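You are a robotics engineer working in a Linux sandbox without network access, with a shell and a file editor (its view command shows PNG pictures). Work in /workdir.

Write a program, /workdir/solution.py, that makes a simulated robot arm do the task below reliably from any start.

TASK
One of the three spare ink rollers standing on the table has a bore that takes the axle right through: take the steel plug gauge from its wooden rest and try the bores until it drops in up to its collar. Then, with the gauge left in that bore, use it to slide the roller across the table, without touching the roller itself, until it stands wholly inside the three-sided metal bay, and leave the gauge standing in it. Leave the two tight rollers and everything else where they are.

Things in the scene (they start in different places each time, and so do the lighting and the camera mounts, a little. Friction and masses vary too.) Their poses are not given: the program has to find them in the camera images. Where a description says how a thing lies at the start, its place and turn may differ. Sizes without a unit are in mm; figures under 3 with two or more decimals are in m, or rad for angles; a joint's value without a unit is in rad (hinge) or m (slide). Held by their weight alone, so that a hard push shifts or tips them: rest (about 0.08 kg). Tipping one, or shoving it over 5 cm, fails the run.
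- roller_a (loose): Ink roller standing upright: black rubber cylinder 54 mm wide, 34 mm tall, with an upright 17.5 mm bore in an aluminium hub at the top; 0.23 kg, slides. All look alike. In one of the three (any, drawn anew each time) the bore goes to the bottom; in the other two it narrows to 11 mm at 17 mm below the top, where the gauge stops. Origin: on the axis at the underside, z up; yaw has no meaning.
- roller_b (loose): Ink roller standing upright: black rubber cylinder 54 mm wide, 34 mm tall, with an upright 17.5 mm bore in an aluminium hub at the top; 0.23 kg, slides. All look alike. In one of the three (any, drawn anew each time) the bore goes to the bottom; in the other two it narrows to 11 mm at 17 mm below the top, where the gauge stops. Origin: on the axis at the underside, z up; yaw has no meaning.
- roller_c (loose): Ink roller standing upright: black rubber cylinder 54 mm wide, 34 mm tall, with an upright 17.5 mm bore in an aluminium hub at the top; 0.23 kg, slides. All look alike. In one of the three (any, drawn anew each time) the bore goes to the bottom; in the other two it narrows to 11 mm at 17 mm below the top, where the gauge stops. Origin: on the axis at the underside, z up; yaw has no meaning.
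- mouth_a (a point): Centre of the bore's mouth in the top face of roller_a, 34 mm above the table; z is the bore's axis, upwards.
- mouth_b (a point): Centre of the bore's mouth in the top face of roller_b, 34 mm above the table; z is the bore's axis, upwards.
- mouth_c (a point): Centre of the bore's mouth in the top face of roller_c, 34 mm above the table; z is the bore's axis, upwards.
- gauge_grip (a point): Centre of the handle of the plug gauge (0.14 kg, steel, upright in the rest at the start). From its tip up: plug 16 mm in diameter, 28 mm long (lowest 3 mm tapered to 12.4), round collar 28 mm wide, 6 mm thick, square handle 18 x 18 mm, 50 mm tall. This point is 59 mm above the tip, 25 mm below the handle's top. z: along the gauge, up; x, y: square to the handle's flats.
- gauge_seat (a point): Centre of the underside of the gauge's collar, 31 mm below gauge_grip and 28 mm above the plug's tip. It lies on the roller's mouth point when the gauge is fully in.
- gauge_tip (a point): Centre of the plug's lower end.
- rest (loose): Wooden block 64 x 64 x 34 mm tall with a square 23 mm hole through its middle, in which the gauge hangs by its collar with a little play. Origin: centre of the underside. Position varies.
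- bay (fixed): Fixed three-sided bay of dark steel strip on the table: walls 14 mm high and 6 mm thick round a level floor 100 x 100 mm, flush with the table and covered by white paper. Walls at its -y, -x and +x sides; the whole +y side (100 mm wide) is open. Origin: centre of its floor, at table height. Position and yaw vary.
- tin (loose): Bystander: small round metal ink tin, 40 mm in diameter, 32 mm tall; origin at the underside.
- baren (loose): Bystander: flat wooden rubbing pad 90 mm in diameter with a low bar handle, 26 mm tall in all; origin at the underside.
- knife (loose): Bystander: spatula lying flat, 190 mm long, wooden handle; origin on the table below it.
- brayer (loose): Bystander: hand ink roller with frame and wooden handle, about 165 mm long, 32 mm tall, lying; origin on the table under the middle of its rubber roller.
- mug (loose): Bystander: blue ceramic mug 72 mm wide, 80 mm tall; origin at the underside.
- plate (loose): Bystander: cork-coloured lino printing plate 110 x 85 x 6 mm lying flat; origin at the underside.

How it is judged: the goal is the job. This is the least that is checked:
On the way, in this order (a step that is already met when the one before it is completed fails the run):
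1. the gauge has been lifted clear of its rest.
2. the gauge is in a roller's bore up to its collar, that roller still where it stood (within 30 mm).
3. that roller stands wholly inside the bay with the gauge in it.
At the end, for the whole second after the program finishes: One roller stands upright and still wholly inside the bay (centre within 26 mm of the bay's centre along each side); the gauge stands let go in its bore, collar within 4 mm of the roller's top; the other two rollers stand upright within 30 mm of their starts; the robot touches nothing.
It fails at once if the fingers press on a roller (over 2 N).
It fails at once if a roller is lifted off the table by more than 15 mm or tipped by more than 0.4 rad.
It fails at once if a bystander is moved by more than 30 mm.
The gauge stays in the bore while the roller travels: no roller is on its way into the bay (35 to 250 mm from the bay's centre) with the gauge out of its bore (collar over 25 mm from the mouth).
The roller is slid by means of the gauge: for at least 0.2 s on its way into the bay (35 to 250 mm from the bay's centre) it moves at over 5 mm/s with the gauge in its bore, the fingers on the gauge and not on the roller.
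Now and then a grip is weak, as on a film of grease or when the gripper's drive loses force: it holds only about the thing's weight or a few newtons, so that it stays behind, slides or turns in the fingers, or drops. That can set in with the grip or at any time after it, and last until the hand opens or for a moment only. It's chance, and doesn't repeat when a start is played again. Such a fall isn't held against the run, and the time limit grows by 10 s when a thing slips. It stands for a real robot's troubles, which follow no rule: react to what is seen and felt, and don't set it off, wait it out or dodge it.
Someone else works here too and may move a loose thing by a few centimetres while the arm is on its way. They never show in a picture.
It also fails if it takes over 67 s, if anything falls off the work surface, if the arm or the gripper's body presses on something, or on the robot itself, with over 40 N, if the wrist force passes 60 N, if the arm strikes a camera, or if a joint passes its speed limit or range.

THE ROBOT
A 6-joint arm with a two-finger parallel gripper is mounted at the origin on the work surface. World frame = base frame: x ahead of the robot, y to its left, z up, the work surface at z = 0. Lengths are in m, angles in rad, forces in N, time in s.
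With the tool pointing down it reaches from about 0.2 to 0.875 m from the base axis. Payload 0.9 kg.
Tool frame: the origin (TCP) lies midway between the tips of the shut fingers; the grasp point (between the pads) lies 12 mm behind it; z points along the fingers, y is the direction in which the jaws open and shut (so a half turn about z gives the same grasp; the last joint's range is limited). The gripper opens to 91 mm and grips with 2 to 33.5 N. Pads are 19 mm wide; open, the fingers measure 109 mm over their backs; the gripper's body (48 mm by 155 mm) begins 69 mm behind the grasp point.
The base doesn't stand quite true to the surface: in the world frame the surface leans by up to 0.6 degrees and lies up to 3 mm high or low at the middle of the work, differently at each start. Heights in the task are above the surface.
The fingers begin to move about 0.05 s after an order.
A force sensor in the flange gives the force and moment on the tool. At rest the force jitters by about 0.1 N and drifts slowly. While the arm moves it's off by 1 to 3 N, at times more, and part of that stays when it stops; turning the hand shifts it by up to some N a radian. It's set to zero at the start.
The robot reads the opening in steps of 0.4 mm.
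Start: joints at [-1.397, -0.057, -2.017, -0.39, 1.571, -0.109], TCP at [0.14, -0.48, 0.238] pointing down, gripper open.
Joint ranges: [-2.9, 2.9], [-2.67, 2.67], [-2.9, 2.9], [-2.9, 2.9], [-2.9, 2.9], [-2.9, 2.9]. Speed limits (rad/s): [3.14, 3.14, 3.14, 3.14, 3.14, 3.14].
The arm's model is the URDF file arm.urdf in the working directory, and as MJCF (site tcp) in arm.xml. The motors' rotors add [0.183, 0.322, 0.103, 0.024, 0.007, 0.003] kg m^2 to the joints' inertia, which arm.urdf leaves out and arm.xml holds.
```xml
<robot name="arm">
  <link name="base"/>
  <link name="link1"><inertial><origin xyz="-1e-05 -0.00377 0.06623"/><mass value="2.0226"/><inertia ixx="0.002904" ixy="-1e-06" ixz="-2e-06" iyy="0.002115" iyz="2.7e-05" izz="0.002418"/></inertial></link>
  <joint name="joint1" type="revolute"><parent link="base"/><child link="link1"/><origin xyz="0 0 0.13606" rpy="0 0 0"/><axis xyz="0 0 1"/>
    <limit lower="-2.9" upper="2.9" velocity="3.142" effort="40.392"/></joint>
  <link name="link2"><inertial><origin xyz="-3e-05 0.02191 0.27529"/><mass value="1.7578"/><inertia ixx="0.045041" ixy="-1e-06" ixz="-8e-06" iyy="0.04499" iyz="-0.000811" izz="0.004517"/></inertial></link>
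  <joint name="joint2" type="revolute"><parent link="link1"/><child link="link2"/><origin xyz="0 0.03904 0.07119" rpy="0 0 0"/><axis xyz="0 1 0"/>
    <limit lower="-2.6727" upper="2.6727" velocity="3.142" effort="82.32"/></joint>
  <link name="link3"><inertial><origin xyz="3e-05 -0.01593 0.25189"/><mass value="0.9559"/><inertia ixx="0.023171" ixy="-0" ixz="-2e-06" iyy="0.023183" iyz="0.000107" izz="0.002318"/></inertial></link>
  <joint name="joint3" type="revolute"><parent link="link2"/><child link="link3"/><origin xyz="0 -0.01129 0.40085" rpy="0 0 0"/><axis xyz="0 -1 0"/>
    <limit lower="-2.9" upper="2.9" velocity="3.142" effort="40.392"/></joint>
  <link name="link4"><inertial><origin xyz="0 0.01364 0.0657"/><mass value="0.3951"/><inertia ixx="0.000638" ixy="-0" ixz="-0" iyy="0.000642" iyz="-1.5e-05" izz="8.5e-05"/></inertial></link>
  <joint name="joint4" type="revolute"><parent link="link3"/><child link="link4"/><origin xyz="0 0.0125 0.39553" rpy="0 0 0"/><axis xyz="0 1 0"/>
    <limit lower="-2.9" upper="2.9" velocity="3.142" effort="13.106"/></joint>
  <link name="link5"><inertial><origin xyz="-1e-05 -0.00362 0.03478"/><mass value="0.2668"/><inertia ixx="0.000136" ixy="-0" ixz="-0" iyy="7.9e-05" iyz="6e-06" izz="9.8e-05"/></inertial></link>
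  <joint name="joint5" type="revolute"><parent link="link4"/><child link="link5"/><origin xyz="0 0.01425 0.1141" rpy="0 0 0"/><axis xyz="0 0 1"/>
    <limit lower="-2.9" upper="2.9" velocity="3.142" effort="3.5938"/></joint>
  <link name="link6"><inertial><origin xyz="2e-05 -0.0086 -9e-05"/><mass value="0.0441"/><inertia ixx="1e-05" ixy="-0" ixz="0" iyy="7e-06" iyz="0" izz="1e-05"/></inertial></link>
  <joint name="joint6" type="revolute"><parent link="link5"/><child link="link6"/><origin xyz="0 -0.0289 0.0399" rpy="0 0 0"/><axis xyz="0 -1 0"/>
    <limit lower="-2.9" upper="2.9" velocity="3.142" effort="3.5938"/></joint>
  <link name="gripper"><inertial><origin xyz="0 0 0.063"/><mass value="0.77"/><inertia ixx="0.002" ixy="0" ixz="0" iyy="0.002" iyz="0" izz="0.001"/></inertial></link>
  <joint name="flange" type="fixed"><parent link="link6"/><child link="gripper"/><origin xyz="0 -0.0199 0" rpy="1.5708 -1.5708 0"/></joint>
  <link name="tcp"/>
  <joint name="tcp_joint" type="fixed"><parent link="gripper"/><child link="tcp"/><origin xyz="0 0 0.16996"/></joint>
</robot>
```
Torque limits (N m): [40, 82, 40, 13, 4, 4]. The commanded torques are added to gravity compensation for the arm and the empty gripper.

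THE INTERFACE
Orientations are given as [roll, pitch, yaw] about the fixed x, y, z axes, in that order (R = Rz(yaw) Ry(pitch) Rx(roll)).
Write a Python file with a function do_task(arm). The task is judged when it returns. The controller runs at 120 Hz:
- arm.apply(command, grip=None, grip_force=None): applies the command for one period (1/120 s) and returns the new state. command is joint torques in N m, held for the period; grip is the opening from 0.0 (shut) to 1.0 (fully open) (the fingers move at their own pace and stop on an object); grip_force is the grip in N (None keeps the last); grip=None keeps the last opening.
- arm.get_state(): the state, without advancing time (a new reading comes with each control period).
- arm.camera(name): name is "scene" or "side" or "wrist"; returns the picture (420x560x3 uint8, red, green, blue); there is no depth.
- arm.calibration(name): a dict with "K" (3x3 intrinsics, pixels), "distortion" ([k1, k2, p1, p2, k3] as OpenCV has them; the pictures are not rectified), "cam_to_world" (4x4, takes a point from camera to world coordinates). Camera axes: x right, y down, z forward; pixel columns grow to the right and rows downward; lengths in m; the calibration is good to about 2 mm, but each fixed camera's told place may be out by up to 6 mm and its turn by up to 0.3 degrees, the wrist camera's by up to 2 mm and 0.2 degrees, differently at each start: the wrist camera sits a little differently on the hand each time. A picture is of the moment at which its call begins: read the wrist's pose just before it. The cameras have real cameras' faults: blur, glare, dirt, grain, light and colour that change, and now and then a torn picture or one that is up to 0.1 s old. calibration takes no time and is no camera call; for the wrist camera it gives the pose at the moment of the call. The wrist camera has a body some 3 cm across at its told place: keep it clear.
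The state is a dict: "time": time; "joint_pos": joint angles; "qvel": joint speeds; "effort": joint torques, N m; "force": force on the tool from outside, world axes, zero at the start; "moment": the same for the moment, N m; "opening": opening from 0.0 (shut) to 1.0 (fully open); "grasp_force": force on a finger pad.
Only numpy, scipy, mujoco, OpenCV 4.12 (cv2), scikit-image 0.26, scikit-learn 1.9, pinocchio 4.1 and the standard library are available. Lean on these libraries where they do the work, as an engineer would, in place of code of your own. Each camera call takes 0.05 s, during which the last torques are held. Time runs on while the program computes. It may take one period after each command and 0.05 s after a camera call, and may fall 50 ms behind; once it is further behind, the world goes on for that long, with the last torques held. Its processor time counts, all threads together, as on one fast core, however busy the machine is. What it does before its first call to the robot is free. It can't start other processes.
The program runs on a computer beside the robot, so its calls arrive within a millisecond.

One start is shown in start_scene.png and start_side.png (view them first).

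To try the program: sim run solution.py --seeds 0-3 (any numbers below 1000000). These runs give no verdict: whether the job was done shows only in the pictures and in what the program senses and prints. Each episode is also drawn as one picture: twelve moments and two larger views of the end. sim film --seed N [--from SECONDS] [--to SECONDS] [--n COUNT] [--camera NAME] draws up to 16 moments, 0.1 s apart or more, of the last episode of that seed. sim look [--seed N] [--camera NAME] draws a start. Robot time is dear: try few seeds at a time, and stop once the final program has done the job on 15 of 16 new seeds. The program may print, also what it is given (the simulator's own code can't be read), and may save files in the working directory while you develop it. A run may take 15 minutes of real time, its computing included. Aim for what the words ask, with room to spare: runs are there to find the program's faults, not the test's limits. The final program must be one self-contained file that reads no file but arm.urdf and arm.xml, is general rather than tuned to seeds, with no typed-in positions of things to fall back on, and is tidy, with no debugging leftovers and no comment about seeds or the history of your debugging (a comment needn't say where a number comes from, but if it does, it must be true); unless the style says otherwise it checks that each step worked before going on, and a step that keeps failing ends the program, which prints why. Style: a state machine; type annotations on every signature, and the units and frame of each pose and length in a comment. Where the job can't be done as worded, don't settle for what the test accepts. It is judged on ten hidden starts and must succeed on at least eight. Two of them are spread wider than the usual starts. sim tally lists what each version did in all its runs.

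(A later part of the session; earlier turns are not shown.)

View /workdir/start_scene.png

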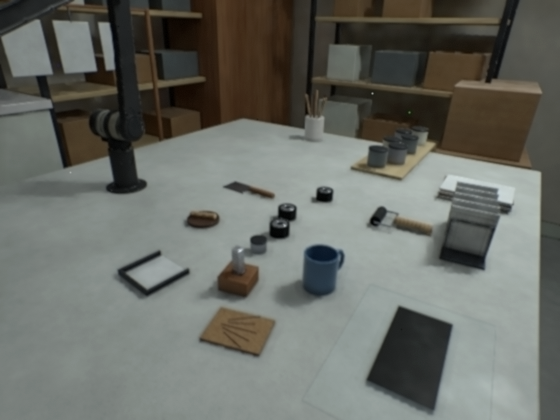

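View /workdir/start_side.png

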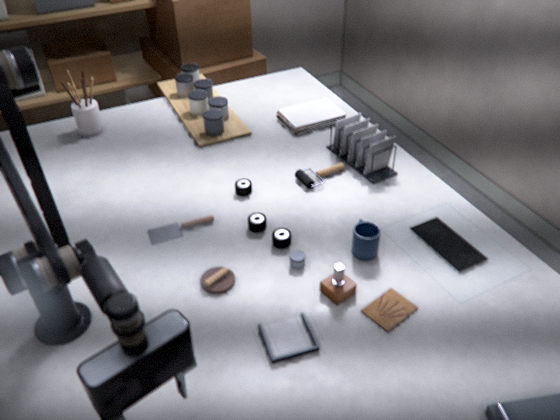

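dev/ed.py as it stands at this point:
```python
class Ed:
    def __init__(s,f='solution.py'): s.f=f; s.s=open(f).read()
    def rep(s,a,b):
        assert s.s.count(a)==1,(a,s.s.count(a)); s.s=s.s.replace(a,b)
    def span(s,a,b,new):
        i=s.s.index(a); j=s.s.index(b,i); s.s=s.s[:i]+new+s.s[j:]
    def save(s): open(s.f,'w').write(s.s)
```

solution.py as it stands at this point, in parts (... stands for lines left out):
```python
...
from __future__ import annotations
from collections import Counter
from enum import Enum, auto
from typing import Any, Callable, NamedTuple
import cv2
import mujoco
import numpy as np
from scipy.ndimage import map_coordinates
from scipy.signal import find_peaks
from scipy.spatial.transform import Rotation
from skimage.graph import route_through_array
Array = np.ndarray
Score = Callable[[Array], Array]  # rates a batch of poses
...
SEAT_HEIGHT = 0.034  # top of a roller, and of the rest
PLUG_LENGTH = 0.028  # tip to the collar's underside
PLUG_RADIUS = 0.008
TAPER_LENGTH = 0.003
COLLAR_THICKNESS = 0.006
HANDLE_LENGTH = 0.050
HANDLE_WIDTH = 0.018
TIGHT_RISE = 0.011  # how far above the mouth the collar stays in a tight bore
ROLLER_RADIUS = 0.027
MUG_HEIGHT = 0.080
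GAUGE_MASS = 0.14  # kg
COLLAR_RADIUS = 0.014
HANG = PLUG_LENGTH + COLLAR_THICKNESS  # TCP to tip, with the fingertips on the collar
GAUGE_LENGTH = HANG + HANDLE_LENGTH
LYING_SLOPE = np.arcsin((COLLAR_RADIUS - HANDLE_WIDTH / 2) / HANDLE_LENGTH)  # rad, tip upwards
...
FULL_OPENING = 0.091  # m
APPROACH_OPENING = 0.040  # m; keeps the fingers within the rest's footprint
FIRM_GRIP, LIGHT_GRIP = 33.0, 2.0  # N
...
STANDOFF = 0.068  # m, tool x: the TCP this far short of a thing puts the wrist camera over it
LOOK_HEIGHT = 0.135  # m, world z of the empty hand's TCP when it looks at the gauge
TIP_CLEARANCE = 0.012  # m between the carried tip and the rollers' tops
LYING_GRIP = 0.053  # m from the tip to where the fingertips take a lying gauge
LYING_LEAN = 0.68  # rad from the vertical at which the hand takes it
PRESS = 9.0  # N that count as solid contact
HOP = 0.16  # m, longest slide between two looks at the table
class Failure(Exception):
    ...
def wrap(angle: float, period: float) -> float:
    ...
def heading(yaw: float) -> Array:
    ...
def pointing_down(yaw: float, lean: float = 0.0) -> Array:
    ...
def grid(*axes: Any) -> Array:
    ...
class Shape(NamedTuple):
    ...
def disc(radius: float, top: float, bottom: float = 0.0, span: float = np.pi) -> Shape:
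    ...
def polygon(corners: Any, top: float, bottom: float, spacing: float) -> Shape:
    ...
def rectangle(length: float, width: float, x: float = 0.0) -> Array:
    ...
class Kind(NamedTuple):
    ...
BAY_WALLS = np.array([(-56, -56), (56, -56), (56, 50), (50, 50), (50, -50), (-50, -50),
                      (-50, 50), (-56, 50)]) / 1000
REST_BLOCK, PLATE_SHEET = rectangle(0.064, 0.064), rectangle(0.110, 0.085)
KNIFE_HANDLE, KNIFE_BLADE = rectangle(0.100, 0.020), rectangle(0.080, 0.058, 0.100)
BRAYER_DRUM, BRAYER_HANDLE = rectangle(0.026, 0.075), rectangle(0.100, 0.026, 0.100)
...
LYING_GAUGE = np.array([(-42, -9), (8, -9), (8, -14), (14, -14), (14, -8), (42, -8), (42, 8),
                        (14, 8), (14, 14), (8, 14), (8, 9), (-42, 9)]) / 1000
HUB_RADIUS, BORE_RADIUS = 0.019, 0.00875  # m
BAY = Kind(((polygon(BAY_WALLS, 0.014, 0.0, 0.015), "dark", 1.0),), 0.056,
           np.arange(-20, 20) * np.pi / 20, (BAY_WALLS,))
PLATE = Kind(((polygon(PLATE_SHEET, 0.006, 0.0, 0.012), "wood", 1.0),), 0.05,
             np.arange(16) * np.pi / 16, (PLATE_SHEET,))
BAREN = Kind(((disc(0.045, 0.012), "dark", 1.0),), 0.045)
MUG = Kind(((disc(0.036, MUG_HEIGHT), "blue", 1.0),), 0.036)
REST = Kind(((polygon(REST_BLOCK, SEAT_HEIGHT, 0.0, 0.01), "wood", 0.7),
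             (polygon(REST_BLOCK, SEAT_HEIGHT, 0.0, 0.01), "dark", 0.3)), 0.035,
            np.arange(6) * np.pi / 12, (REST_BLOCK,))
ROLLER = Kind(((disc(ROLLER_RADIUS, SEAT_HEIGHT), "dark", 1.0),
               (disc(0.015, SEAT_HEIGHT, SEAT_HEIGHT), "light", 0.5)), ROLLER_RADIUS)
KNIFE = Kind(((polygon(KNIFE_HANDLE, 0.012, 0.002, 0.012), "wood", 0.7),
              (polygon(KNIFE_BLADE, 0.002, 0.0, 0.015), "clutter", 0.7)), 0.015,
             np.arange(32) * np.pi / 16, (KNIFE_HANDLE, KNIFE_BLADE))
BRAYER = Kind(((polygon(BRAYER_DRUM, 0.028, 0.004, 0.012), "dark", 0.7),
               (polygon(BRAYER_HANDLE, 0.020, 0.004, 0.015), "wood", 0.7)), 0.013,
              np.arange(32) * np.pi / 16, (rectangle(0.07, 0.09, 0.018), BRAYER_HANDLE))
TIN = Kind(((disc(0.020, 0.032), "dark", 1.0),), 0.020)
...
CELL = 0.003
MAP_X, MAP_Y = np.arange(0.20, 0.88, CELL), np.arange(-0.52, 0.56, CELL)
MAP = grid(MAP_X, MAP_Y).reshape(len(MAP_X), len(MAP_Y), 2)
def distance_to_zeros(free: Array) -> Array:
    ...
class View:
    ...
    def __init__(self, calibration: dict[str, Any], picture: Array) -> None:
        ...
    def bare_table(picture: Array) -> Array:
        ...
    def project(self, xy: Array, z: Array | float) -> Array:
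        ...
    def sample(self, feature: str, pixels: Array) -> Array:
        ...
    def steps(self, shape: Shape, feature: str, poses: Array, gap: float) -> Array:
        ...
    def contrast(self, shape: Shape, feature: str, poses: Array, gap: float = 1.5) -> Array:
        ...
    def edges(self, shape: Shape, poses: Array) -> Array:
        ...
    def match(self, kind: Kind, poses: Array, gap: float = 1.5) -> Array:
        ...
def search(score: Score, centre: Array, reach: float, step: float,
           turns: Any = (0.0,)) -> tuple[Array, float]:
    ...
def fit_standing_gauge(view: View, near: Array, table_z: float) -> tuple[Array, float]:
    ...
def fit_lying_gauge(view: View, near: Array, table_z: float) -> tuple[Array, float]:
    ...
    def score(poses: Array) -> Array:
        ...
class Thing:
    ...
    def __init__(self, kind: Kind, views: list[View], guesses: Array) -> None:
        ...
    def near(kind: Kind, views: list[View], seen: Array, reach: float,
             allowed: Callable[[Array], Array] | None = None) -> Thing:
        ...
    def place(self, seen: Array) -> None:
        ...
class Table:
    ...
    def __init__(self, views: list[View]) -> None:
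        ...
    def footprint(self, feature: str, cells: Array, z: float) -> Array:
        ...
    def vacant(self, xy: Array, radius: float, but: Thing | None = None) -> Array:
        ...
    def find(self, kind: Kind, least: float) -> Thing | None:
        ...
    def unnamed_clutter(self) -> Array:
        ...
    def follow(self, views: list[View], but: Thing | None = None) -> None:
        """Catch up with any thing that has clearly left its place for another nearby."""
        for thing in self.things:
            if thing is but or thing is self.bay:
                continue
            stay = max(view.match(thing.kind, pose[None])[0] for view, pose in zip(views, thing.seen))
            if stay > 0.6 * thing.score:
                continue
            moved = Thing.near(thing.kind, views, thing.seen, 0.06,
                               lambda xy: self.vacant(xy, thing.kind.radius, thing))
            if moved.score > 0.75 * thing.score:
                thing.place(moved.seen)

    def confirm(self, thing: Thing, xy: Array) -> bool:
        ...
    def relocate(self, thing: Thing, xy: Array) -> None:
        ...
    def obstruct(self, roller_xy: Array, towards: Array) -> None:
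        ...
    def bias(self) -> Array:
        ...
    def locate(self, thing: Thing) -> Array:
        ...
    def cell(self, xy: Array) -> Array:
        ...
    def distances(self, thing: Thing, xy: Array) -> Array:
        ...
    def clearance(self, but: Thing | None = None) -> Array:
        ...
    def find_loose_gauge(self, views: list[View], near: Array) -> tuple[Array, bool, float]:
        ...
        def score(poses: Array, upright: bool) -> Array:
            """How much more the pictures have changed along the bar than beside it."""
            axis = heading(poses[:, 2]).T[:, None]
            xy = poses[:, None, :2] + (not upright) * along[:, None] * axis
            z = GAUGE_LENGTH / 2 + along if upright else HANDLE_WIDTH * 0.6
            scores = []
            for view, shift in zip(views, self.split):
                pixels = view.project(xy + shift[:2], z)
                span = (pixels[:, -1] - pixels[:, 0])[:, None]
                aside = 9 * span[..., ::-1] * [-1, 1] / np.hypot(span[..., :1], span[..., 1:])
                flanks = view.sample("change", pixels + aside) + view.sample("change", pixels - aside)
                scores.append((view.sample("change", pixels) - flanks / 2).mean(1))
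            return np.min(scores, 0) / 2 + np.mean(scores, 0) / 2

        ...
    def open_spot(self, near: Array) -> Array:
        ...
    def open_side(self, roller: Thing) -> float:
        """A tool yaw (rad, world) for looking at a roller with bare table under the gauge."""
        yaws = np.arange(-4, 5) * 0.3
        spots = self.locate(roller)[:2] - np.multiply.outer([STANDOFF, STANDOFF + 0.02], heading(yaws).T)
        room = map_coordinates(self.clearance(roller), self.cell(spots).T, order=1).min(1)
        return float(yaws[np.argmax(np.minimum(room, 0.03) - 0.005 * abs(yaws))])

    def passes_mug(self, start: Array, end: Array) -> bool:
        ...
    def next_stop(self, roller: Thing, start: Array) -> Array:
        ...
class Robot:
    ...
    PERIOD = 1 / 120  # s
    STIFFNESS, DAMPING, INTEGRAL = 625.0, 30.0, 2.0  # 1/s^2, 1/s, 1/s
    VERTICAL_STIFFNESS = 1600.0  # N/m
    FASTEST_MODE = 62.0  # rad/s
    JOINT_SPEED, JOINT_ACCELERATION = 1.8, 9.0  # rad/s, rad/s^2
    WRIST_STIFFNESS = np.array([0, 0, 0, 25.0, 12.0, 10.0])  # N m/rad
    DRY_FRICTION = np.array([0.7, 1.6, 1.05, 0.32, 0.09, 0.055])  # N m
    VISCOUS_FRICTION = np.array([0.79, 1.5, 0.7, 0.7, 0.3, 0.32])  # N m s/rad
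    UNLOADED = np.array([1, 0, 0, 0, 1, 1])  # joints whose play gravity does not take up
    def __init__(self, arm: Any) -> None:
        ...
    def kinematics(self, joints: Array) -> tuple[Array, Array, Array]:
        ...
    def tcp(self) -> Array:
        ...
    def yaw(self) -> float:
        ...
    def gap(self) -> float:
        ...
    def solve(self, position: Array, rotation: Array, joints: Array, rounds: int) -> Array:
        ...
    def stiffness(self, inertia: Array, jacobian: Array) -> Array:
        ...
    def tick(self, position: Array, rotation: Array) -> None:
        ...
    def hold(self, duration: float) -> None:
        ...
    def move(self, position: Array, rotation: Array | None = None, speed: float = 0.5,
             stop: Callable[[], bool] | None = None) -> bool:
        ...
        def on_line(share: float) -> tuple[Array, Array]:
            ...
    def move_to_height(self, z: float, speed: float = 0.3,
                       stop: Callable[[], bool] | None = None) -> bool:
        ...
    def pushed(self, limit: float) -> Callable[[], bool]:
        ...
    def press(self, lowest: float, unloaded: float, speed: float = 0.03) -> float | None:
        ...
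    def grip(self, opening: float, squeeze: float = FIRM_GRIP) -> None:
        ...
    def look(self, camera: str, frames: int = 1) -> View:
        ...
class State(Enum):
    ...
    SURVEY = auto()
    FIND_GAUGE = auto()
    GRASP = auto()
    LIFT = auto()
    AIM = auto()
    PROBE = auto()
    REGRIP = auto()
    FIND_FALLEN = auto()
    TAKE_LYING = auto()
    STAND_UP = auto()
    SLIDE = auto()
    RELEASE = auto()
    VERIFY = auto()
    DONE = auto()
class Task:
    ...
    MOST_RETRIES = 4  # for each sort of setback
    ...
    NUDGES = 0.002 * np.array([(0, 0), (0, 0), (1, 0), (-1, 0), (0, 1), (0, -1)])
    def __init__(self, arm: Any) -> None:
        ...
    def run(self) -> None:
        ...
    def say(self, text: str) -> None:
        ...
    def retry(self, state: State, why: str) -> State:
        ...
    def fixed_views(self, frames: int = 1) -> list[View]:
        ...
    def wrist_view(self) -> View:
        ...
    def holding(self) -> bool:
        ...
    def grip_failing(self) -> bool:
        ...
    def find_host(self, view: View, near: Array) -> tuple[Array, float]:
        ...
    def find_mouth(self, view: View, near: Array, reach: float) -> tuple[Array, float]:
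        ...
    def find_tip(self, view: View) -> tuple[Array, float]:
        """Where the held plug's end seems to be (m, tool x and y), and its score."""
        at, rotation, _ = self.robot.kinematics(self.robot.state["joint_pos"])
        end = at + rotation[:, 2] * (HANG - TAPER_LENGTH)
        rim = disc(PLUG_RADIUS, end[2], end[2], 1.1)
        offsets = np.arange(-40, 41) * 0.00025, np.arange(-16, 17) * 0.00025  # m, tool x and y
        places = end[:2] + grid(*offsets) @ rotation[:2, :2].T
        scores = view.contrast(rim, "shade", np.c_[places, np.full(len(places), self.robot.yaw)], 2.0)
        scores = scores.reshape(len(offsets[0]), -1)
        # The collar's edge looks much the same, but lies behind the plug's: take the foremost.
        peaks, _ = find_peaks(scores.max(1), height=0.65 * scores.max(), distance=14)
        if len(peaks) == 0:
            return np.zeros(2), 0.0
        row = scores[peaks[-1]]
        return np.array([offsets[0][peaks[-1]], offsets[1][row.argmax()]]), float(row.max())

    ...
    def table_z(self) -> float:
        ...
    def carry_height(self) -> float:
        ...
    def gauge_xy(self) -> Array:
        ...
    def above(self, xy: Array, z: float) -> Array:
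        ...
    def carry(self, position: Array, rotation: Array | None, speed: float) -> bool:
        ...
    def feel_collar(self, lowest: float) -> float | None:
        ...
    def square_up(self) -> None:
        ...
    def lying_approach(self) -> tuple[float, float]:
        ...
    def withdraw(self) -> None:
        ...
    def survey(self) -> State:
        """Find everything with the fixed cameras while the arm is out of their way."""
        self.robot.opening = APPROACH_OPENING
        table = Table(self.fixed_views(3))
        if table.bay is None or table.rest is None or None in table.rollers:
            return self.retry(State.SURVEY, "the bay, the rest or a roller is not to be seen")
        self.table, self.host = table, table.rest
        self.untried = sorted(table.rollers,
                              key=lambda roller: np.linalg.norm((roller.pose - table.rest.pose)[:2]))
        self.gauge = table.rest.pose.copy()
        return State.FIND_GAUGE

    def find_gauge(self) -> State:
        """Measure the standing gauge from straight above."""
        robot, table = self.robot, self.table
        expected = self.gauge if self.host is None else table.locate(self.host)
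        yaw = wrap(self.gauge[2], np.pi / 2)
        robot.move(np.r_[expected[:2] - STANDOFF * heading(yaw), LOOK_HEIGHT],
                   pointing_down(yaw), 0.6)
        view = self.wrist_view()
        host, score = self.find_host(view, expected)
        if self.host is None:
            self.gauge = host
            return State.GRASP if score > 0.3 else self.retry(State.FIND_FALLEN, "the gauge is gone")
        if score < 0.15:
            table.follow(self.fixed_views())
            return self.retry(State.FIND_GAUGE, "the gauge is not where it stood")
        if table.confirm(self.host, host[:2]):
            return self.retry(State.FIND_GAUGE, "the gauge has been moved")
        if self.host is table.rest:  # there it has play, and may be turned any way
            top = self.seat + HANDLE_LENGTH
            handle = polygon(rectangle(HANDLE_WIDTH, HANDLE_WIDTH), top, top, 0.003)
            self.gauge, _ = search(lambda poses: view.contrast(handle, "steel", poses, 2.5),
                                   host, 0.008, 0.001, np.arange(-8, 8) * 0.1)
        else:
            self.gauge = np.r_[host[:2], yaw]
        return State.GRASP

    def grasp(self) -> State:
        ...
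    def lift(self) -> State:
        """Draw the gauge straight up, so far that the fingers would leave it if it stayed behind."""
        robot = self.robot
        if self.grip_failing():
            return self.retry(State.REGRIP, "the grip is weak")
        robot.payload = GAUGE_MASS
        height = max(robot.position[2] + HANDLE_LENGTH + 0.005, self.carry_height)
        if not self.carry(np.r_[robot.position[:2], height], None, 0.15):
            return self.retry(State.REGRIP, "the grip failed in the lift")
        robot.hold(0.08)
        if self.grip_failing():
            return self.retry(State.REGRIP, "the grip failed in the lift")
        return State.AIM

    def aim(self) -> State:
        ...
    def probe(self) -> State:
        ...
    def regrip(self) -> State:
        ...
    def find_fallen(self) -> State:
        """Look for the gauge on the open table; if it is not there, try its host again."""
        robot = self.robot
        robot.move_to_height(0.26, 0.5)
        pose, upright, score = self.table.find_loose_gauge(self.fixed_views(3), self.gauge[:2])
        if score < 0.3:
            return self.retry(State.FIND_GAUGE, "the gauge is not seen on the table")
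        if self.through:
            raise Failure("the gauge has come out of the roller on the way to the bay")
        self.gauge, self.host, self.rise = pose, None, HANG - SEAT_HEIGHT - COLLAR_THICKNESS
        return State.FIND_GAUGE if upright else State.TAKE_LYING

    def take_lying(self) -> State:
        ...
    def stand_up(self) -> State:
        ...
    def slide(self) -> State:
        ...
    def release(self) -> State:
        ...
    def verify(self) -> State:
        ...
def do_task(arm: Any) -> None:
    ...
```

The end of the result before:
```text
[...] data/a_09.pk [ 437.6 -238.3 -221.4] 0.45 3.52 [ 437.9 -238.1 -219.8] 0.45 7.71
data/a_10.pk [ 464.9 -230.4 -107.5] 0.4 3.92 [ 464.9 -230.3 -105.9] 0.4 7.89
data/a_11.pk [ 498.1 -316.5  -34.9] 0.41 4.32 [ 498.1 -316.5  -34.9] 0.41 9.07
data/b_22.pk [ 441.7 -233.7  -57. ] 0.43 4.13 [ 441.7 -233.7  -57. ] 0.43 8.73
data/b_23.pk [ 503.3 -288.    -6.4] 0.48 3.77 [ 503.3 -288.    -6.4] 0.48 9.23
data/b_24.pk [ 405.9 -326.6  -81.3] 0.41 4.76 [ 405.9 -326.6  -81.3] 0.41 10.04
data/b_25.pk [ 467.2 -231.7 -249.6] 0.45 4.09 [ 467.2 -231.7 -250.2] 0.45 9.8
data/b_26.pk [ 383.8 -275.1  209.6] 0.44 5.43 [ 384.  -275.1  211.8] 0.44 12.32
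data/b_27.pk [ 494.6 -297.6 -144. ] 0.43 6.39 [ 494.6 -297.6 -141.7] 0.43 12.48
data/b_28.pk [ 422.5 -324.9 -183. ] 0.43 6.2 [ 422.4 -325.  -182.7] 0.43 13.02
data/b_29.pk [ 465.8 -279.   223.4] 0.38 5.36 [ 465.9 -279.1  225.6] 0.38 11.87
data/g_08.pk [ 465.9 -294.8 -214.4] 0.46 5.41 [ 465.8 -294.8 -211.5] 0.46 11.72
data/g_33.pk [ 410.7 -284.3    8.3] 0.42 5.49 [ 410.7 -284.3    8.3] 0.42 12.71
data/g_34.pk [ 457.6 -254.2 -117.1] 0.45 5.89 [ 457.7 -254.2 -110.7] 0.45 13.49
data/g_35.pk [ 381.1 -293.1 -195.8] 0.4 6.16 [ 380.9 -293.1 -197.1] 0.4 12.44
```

```bash
cd /workdir && cat > /tmp/e.py <<'E'
import sys,re; sys.path.insert(0,'dev')
from ed import Ed
e=Ed()
e.rep('''            stay = max(view.match(thing.kind, pose[None])[0] for view, pose in zip(views, thing.seen))''','''            stay = max(view.match(thing.kind, pose[None])[0]
                       for view, pose in zip(views, thing.seen))''')
e.rep('''                flanks = view.sample("change", pixels + aside) + view.sample("change", pixels - aside)''','''                flanks = sum(view.sample("change", pixels + side * aside) for side in (1, -1))''')
e.rep('''        spots = self.locate(roller)[:2] - np.multiply.outer([STANDOFF, STANDOFF + 0.02], heading(yaws).T)''','''        behind = np.multiply.outer([STANDOFF, STANDOFF + 0.02], heading(yaws).T)
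        spots = self.locate(roller)[:2] - behind''')
e.rep('''        scores = view.contrast(rim, "shade", np.c_[places, np.full(len(places), self.robot.yaw)], 2.0)
        scores = scores.reshape(len(offsets[0]), -1)''','''        poses = np.c_[places, np.full(len(places), self.robot.yaw)]
        scores = view.contrast(rim, "shade", poses, 2.0).reshape(len(offsets[0]), -1)''')
e.rep('''        self.untried = sorted(table.rollers,
                              key=lambda roller: np.linalg.norm((roller.pose - table.rest.pose)[:2]))''','''        self.untried = sorted(
            table.rollers, key=lambda roller: np.linalg.norm((roller.pose - table.rest.pose)[:2]))''')
e.rep('''            return State.GRASP if score > 0.3 else self.retry(State.FIND_FALLEN, "the gauge is gone")''','''            if score < 0.3:
                return self.retry(State.FIND_FALLEN, "the gauge is not standing where expected")
            return State.GRASP''')
e.rep('''"""Draw the gauge straight up, so far that the fingers would leave it if it stayed behind."""''','''"""Draw the gauge up, so far that the fingers would leave it if it stayed behind."""''')
e.save()
E
python /tmp/e.py; awk 'length>100{print FILENAME":"NR": "$0}' solution.py
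python - <<'E'
import ast
src=open('/workdir/solution.py').read(); t=ast.parse(src)
for n in ast.walk(t):
    if isinstance(n,ast.FunctionDef):
        if n.returns is None or any(a.annotation is None and a.arg!='self' for a in n.args.args): print('annot',n.name)
        if not ast.get_docstring(n): print('doc',n.name,n.lineno)
        st={x.id for x in ast.walk(n) if isinstance(x,ast.Name) and isinstance(x.ctx,ast.Store)}; ld={x.id for x in ast.walk(n) if isinstance(x,ast.Name) and isinstance(x.ctx,ast.Load)}
        if st-ld-{'_'}: print('unused',n.name,st-ld)
import re
for w in set(re.findall(r'\b[A-Z][A-Z_]{2,}\b',src))|set(re.findall(r'def (\w+)',src)):
    if len(re.findall(r'\b'+w+r'\b',src))==1: print('once',w)
E
sim run solution.py --seeds 100-103
```

```text
doc __init__ 168
doc __init__ 319
doc __init__ 543
doc __init__ 746
once MORPH_CLOSE
once INTER_AREA
once find_gauge
once BORDER_REPLICATE
once aim
once probe
once verify
once take_lying
once CC_STAT_AREA
once release
once find_fallen
once stand_up
once INTER_LINEAR
once grasp
once regrip
once do_task
seed 100: ran (29.8 s, 1.15 s of it while the program computed)
  peaks (forces smoothed over 0.04 s; joint_speed as a share of its limit): {'wrist_N': 8.1, 'joint_speed': 0.57}
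  printed:
      0.0 s  SURVEY
      0.4 s  FIND_GAUGE
      3.5 s  GRASP
      6.5 s  LIFT
      7.3 s  AIM
      8.7 s  PROBE
     11.0 s  the collar stops 11 mm above the mouth
     11.0 s  LIFT
     11.8 s  AIM
     13.0 s  PROBE
     15.5 s  the collar stops 0 mm above the mouth
     15.5 s  SLIDE
     18.9 s  SLIDE
     22.1 s  SLIDE
     24.4 s  SLIDE
     26.4 s  SLIDE
     26.4 s  RELEASE
     27.5 s  VERIFY
     28.5 s  done: the roller stands in the bay with the gauge in it
seed 101: ran (37.19 s, 1.81 s of it while the program computed)
  peaks (forces smoothed over 0.04 s; joint_speed as a share of its limit): {'wrist_N': 8.84, 'joint_speed': 0.57}
  printed:
      0.0 s  SURVEY
      0.4 s  FIND_GAUGE
      4.0 s  GRASP
      7.0 s  LIFT
      7.7 s  AIM
      8.9 s  PROBE
     11.2 s  the collar stops 11 mm above the mouth
     11.2 s  LIFT
     12.0 s  AIM
     14.2 s  PROBE
     16.8 s  the collar stops -2 mm above the mouth
     16.8 s  SLIDE
     19.9 s  SLIDE
     22.9 s  SLIDE
     26.0 s  SLIDE
     29.6 s  SLIDE
     31.8 s  SLIDE
     33.8 s  SLIDE
     33.8 s  RELEASE
     34.9 s  VERIFY
     35.9 s  done: the roller stands in the bay with the gauge in it
seed 102: ran (29.97 s, 1.13 s of it while the program computed)
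  peaks (forces smoothed over 0.04 s; joint_speed as a share of its limit): {'wrist_N': 8.42, 'joint_speed': 0.43}
  printed:
      0.0 s  SURVEY
      0.4 s  FIND_GAUGE
      3.5 s  GRASP
      6.5 s  LIFT
      7.3 s  AIM
      9.5 s  PROBE
     11.7 s  the collar stops 12 mm above the mouth
     11.7 s  LIFT
     12.5 s  AIM
     13.7 s  PROBE
     16.2 s  the collar stops 1 mm above the mouth
     16.2 s  SLIDE
     19.1 s  SLIDE
     22.0 s  SLIDE
     24.7 s  SLIDE
     26.6 s  SLIDE
     26.6 s  RELEASE
     27.6 s  VERIFY
     28.7 s  done: the roller stands in the bay with the gauge in it
seed 103: ran (29.11 s, 0.98 s of it while the program computed)
  peaks (forces smoothed over 0.04 s; joint_speed as a share of its limit): {'wrist_N': 8.32, 'joint_speed': 0.57}
  printed:
      0.0 s  SURVEY
      0.4 s  FIND_GAUGE
      3.2 s  GRASP
      6.2 s  LIFT
      6.9 s  AIM
      8.3 s  PROBE
     10.6 s  the collar stops 10 mm above the mouth
     10.6 s  LIFT
     11.4 s  AIM
     12.4 s  PROBE
     14.9 s  the collar stops 1 mm above the mouth
     14.9 s  SLIDE
     18.2 s  SLIDE
     21.6 s  SLIDE
     24.1 s  SLIDE
     25.7 s  SLIDE
     25.7 s  RELEASE
     26.8 s  VERIFY
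     27.8 s  done: the roller stands in the bay with the gauge in it
seed 100 drawn, picture: /workdir/pics/film_71_100.png
seed 101 drawn, picture: /workdir/pics/film_71_101.png
seed 102 drawn, picture: /workdir/pics/film_71_102.png
seed 103 drawn, picture: /workdir/pics/film_71_103.png
4 run
```

View /workdir/pics/film_71_100.png

View /workdir/pics/film_71_101.png

View /workdir/pics/film_71_102.png

View /workdir/pics/film_71_103.png

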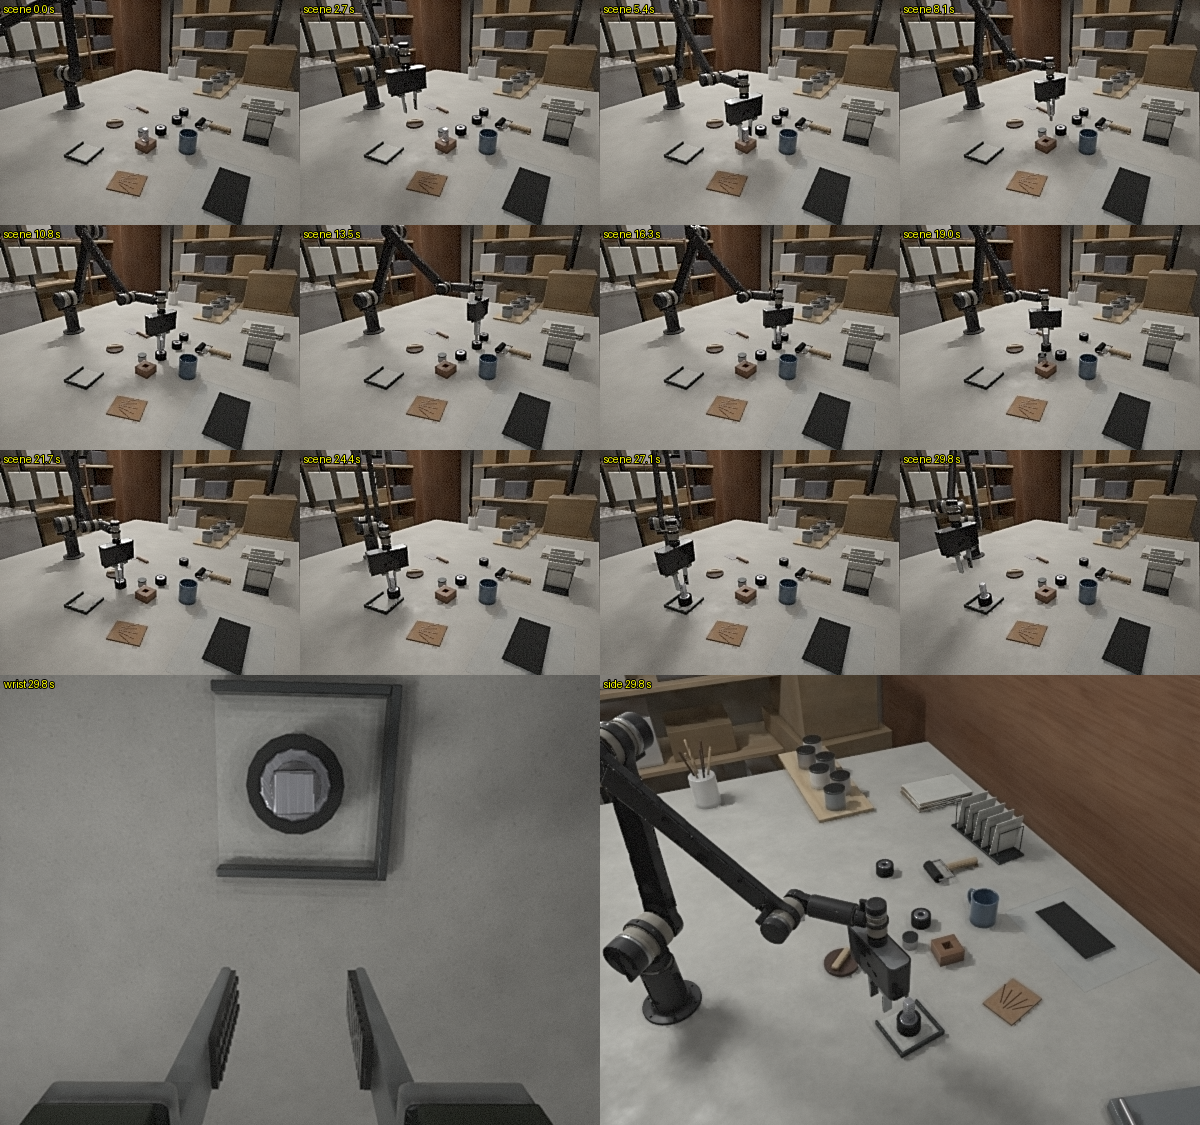

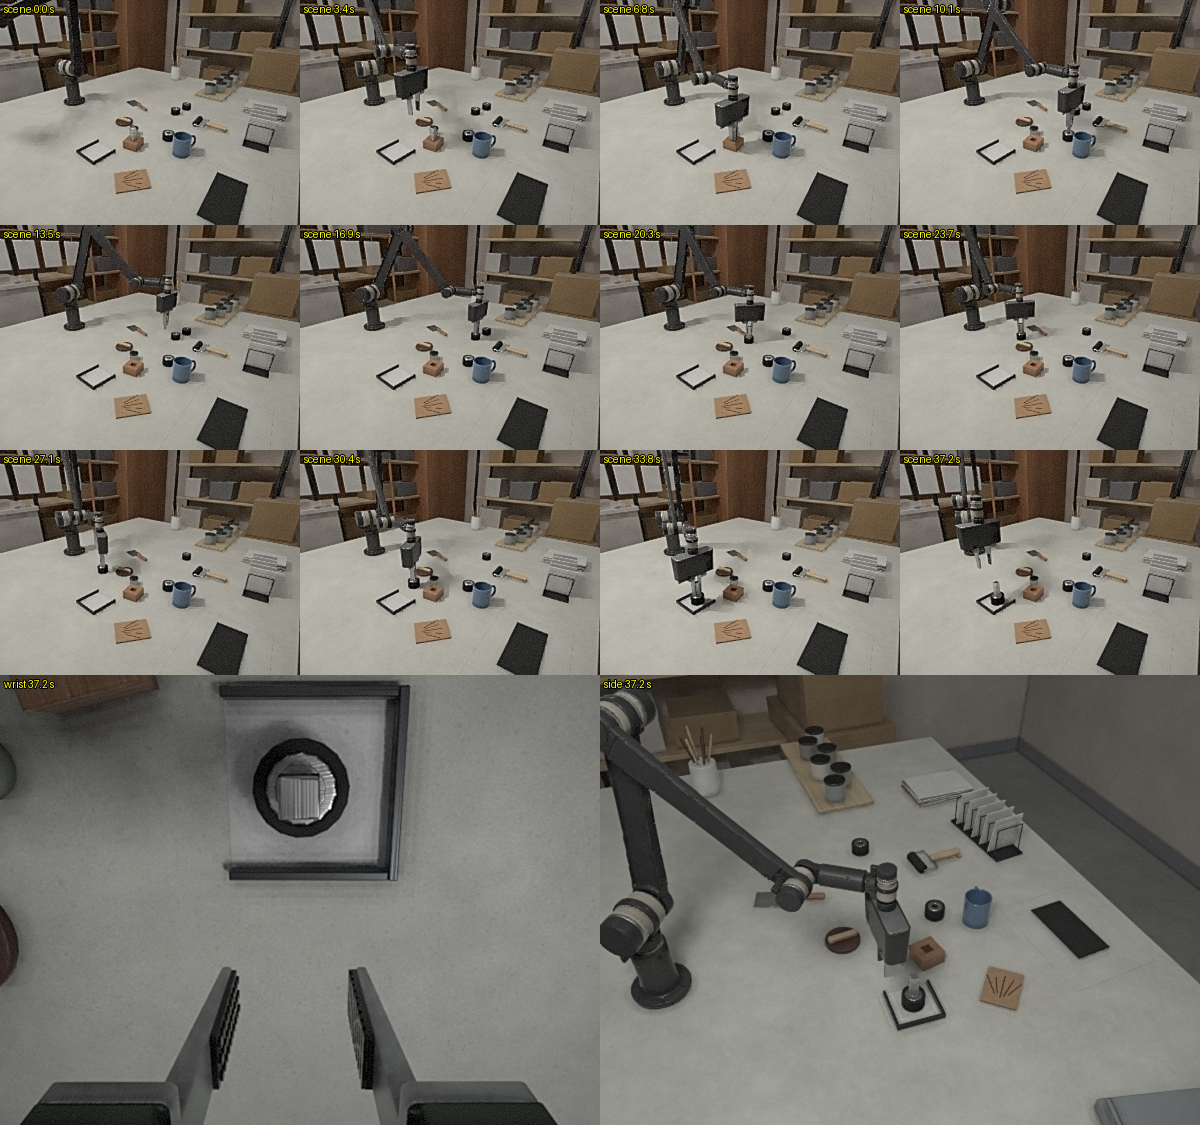

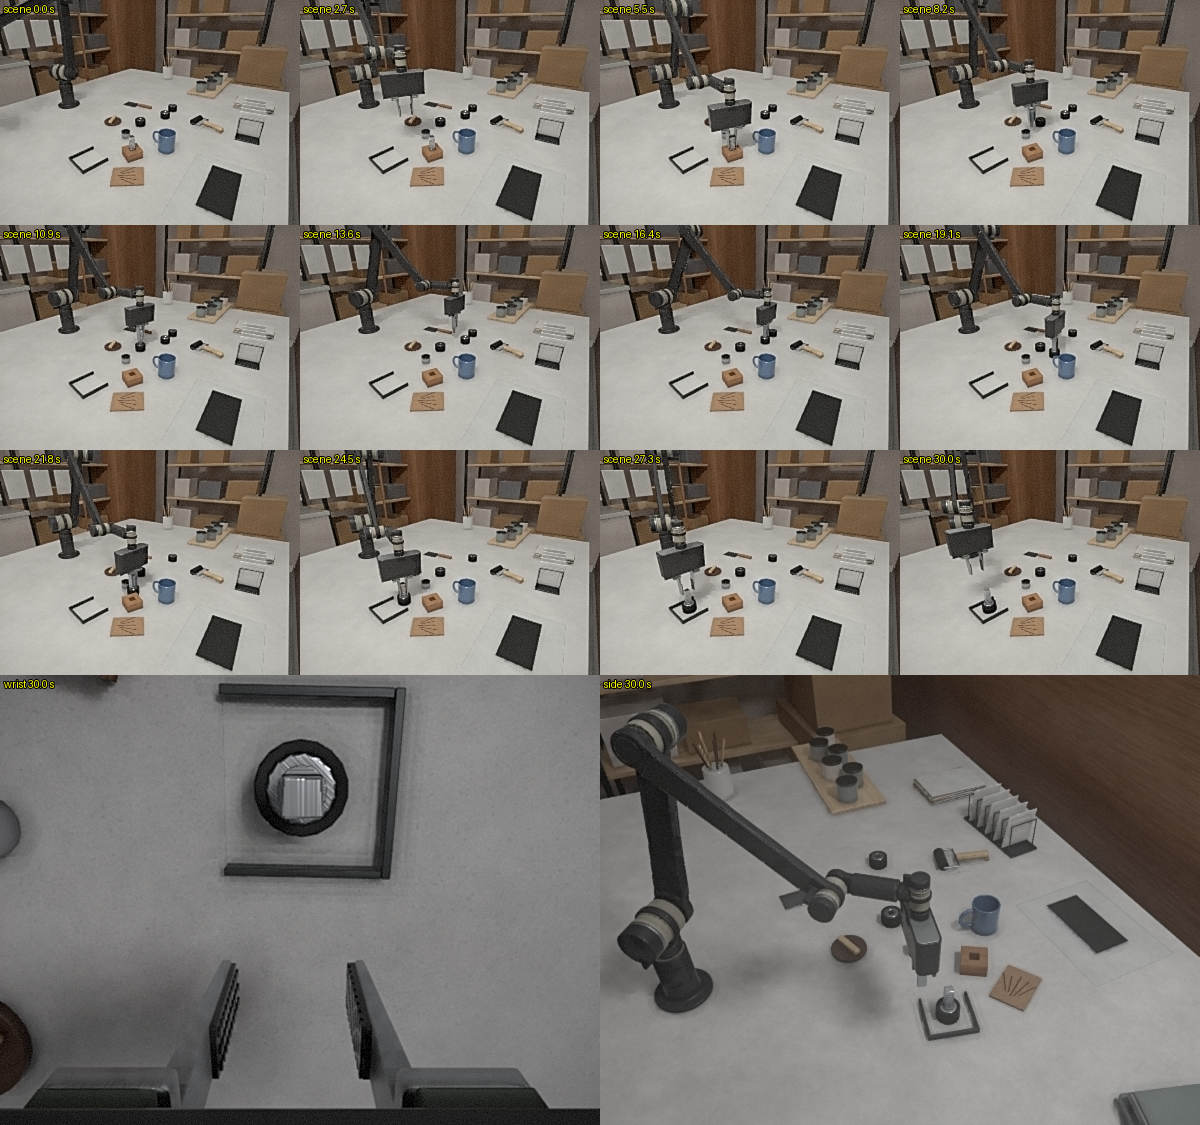

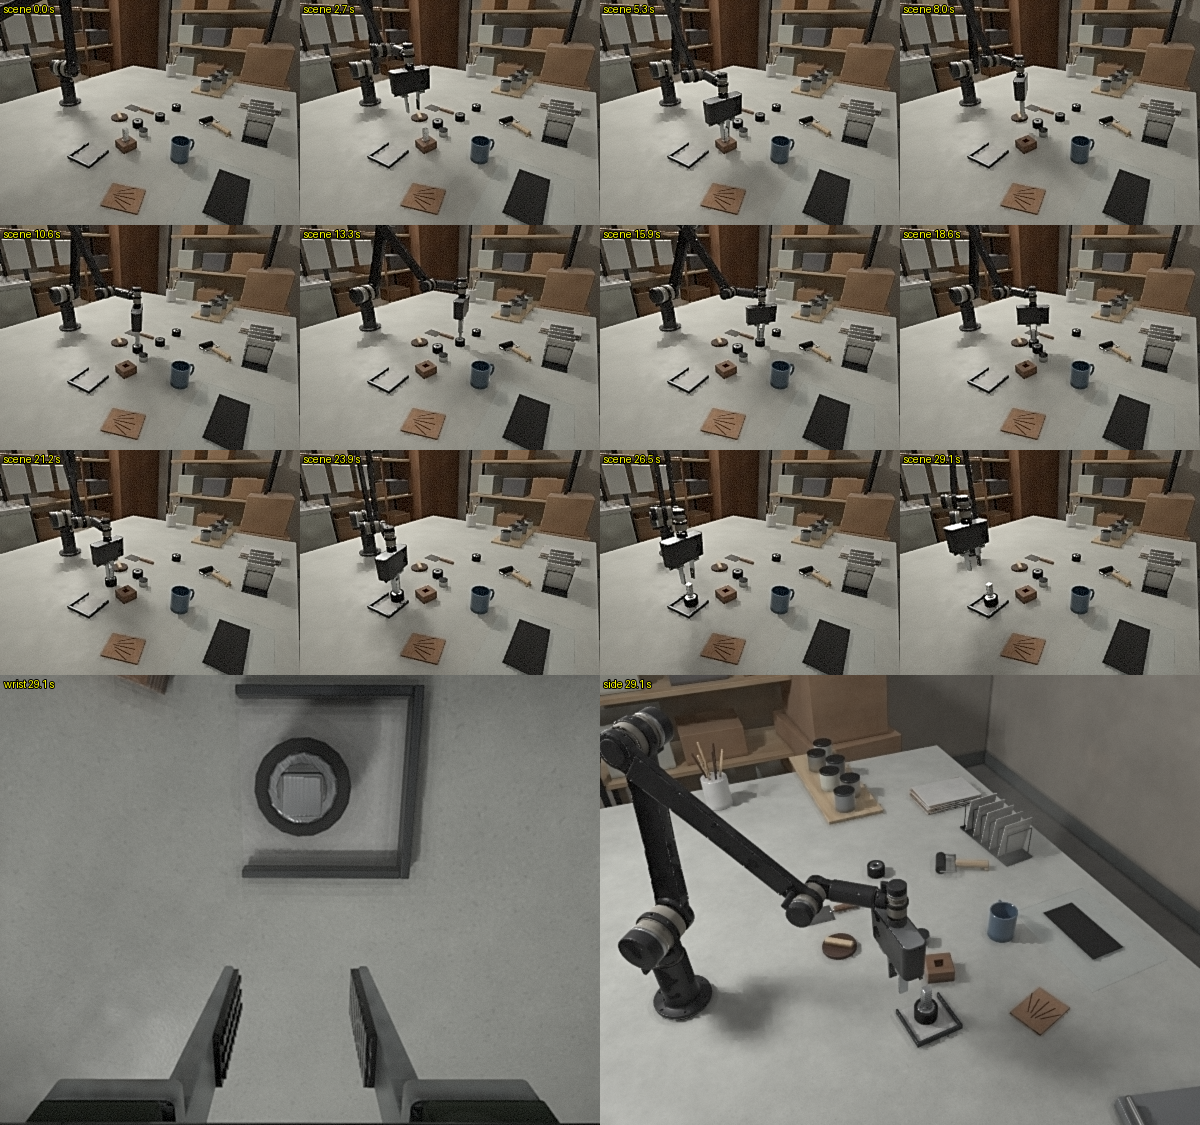

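```bash
cd /workdir && md5sum solution.py; sim run solution.py --seeds 104-109 | grep -vE ' s  (SURVEY|FIND_GAUGE|GRASP|LIFT|AIM|PROBE|SLIDE|RELEASE|VERIFY)$|printed'
```

```text
4897240194c1e73a0e100bbf3bf39f10  solution.py
seed 104: ran (25.51 s, 1.31 s of it while the program computed)
  peaks (forces smoothed over 0.04 s; joint_speed as a share of its limit): {'wrist_N': 8.53, 'joint_speed': 0.57}
     12.1 s  the collar stops 2 mm above the mouth
     24.2 s  done: the roller stands in the bay with the gauge in it
seed 105: ran (44.86 s, 1.31 s of it while the program computed)
  peaks (forces smoothed over 0.04 s; joint_speed as a share of its limit): {'wrist_N': 8.78, 'joint_speed': 0.57}
      9.9 s  the plug is not seen where it should hang
      9.9 s  REGRIP
     16.2 s  the collar stops 10 mm above the mouth
     21.1 s  the collar stops 11 mm above the mouth
     26.4 s  the collar stops 0 mm above the mouth
     43.6 s  done: the roller stands in the bay with the gauge in it
seed 106: ran (35.63 s, 1.36 s of it while the program computed)
  peaks (forces smoothed over 0.04 s; joint_speed as a share of its limit): {'wrist_N': 8.39, 'joint_speed': 0.57}
     11.0 s  the collar stops 11 mm above the mouth
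     15.3 s  the collar stops 12 mm above the mouth
     20.1 s  the collar stops 1 mm above the mouth
     34.3 s  done: the roller stands in the bay with the gauge in it
seed 107: ran (23.95 s, 1.38 s of it while the program computed)
  peaks (forces smoothed over 0.04 s; joint_speed as a share of its limit): {'wrist_N': 8.49, 'joint_speed': 0.57}
     11.8 s  the collar stops -1 mm above the mouth
     22.6 s  done: the roller stands in the bay with the gauge in it
seed 108: ran (40.2 s, 1.26 s of it while the program computed)
  peaks (forces smoothed over 0.04 s; joint_speed as a share of its limit): {'wrist_N': 8.5, 'joint_speed': 0.57}
     11.5 s  the collar stops 11 mm above the mouth
     15.8 s  the collar stops 11 mm above the mouth
     20.1 s  the collar stops 1 mm above the mouth
     38.9 s  done: the roller stands in the bay with the gauge in it
seed 109: ran (39.53 s, 1.45 s of it while the program computed)
  peaks (forces smoothed over 0.04 s; joint_speed as a share of its limit): {'wrist_N': 8.93, 'joint_speed': 0.57}
      9.5 s  the plug is not seen where it should hang
      9.5 s  REGRIP
     15.2 s  the collar stops 8 mm above the mouth
     19.7 s  the collar stops -1 mm above the mouth
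     38.2 s  done: the roller stands in the bay with the gauge in it
seed 104 drawn, picture: /workdir/pics/film_77_104.png
seed 105 drawn, picture: /workdir/pics/film_77_105.png
seed 106 drawn, picture: /workdir/pics/film_77_106.png
seed 107 drawn, picture: /workdir/pics/film_77_107.png
seed 108 drawn, picture: /workdir/pics/film_77_108.png
seed 109 drawn, picture: /workdir/pics/film_77_109.png
6 run
```

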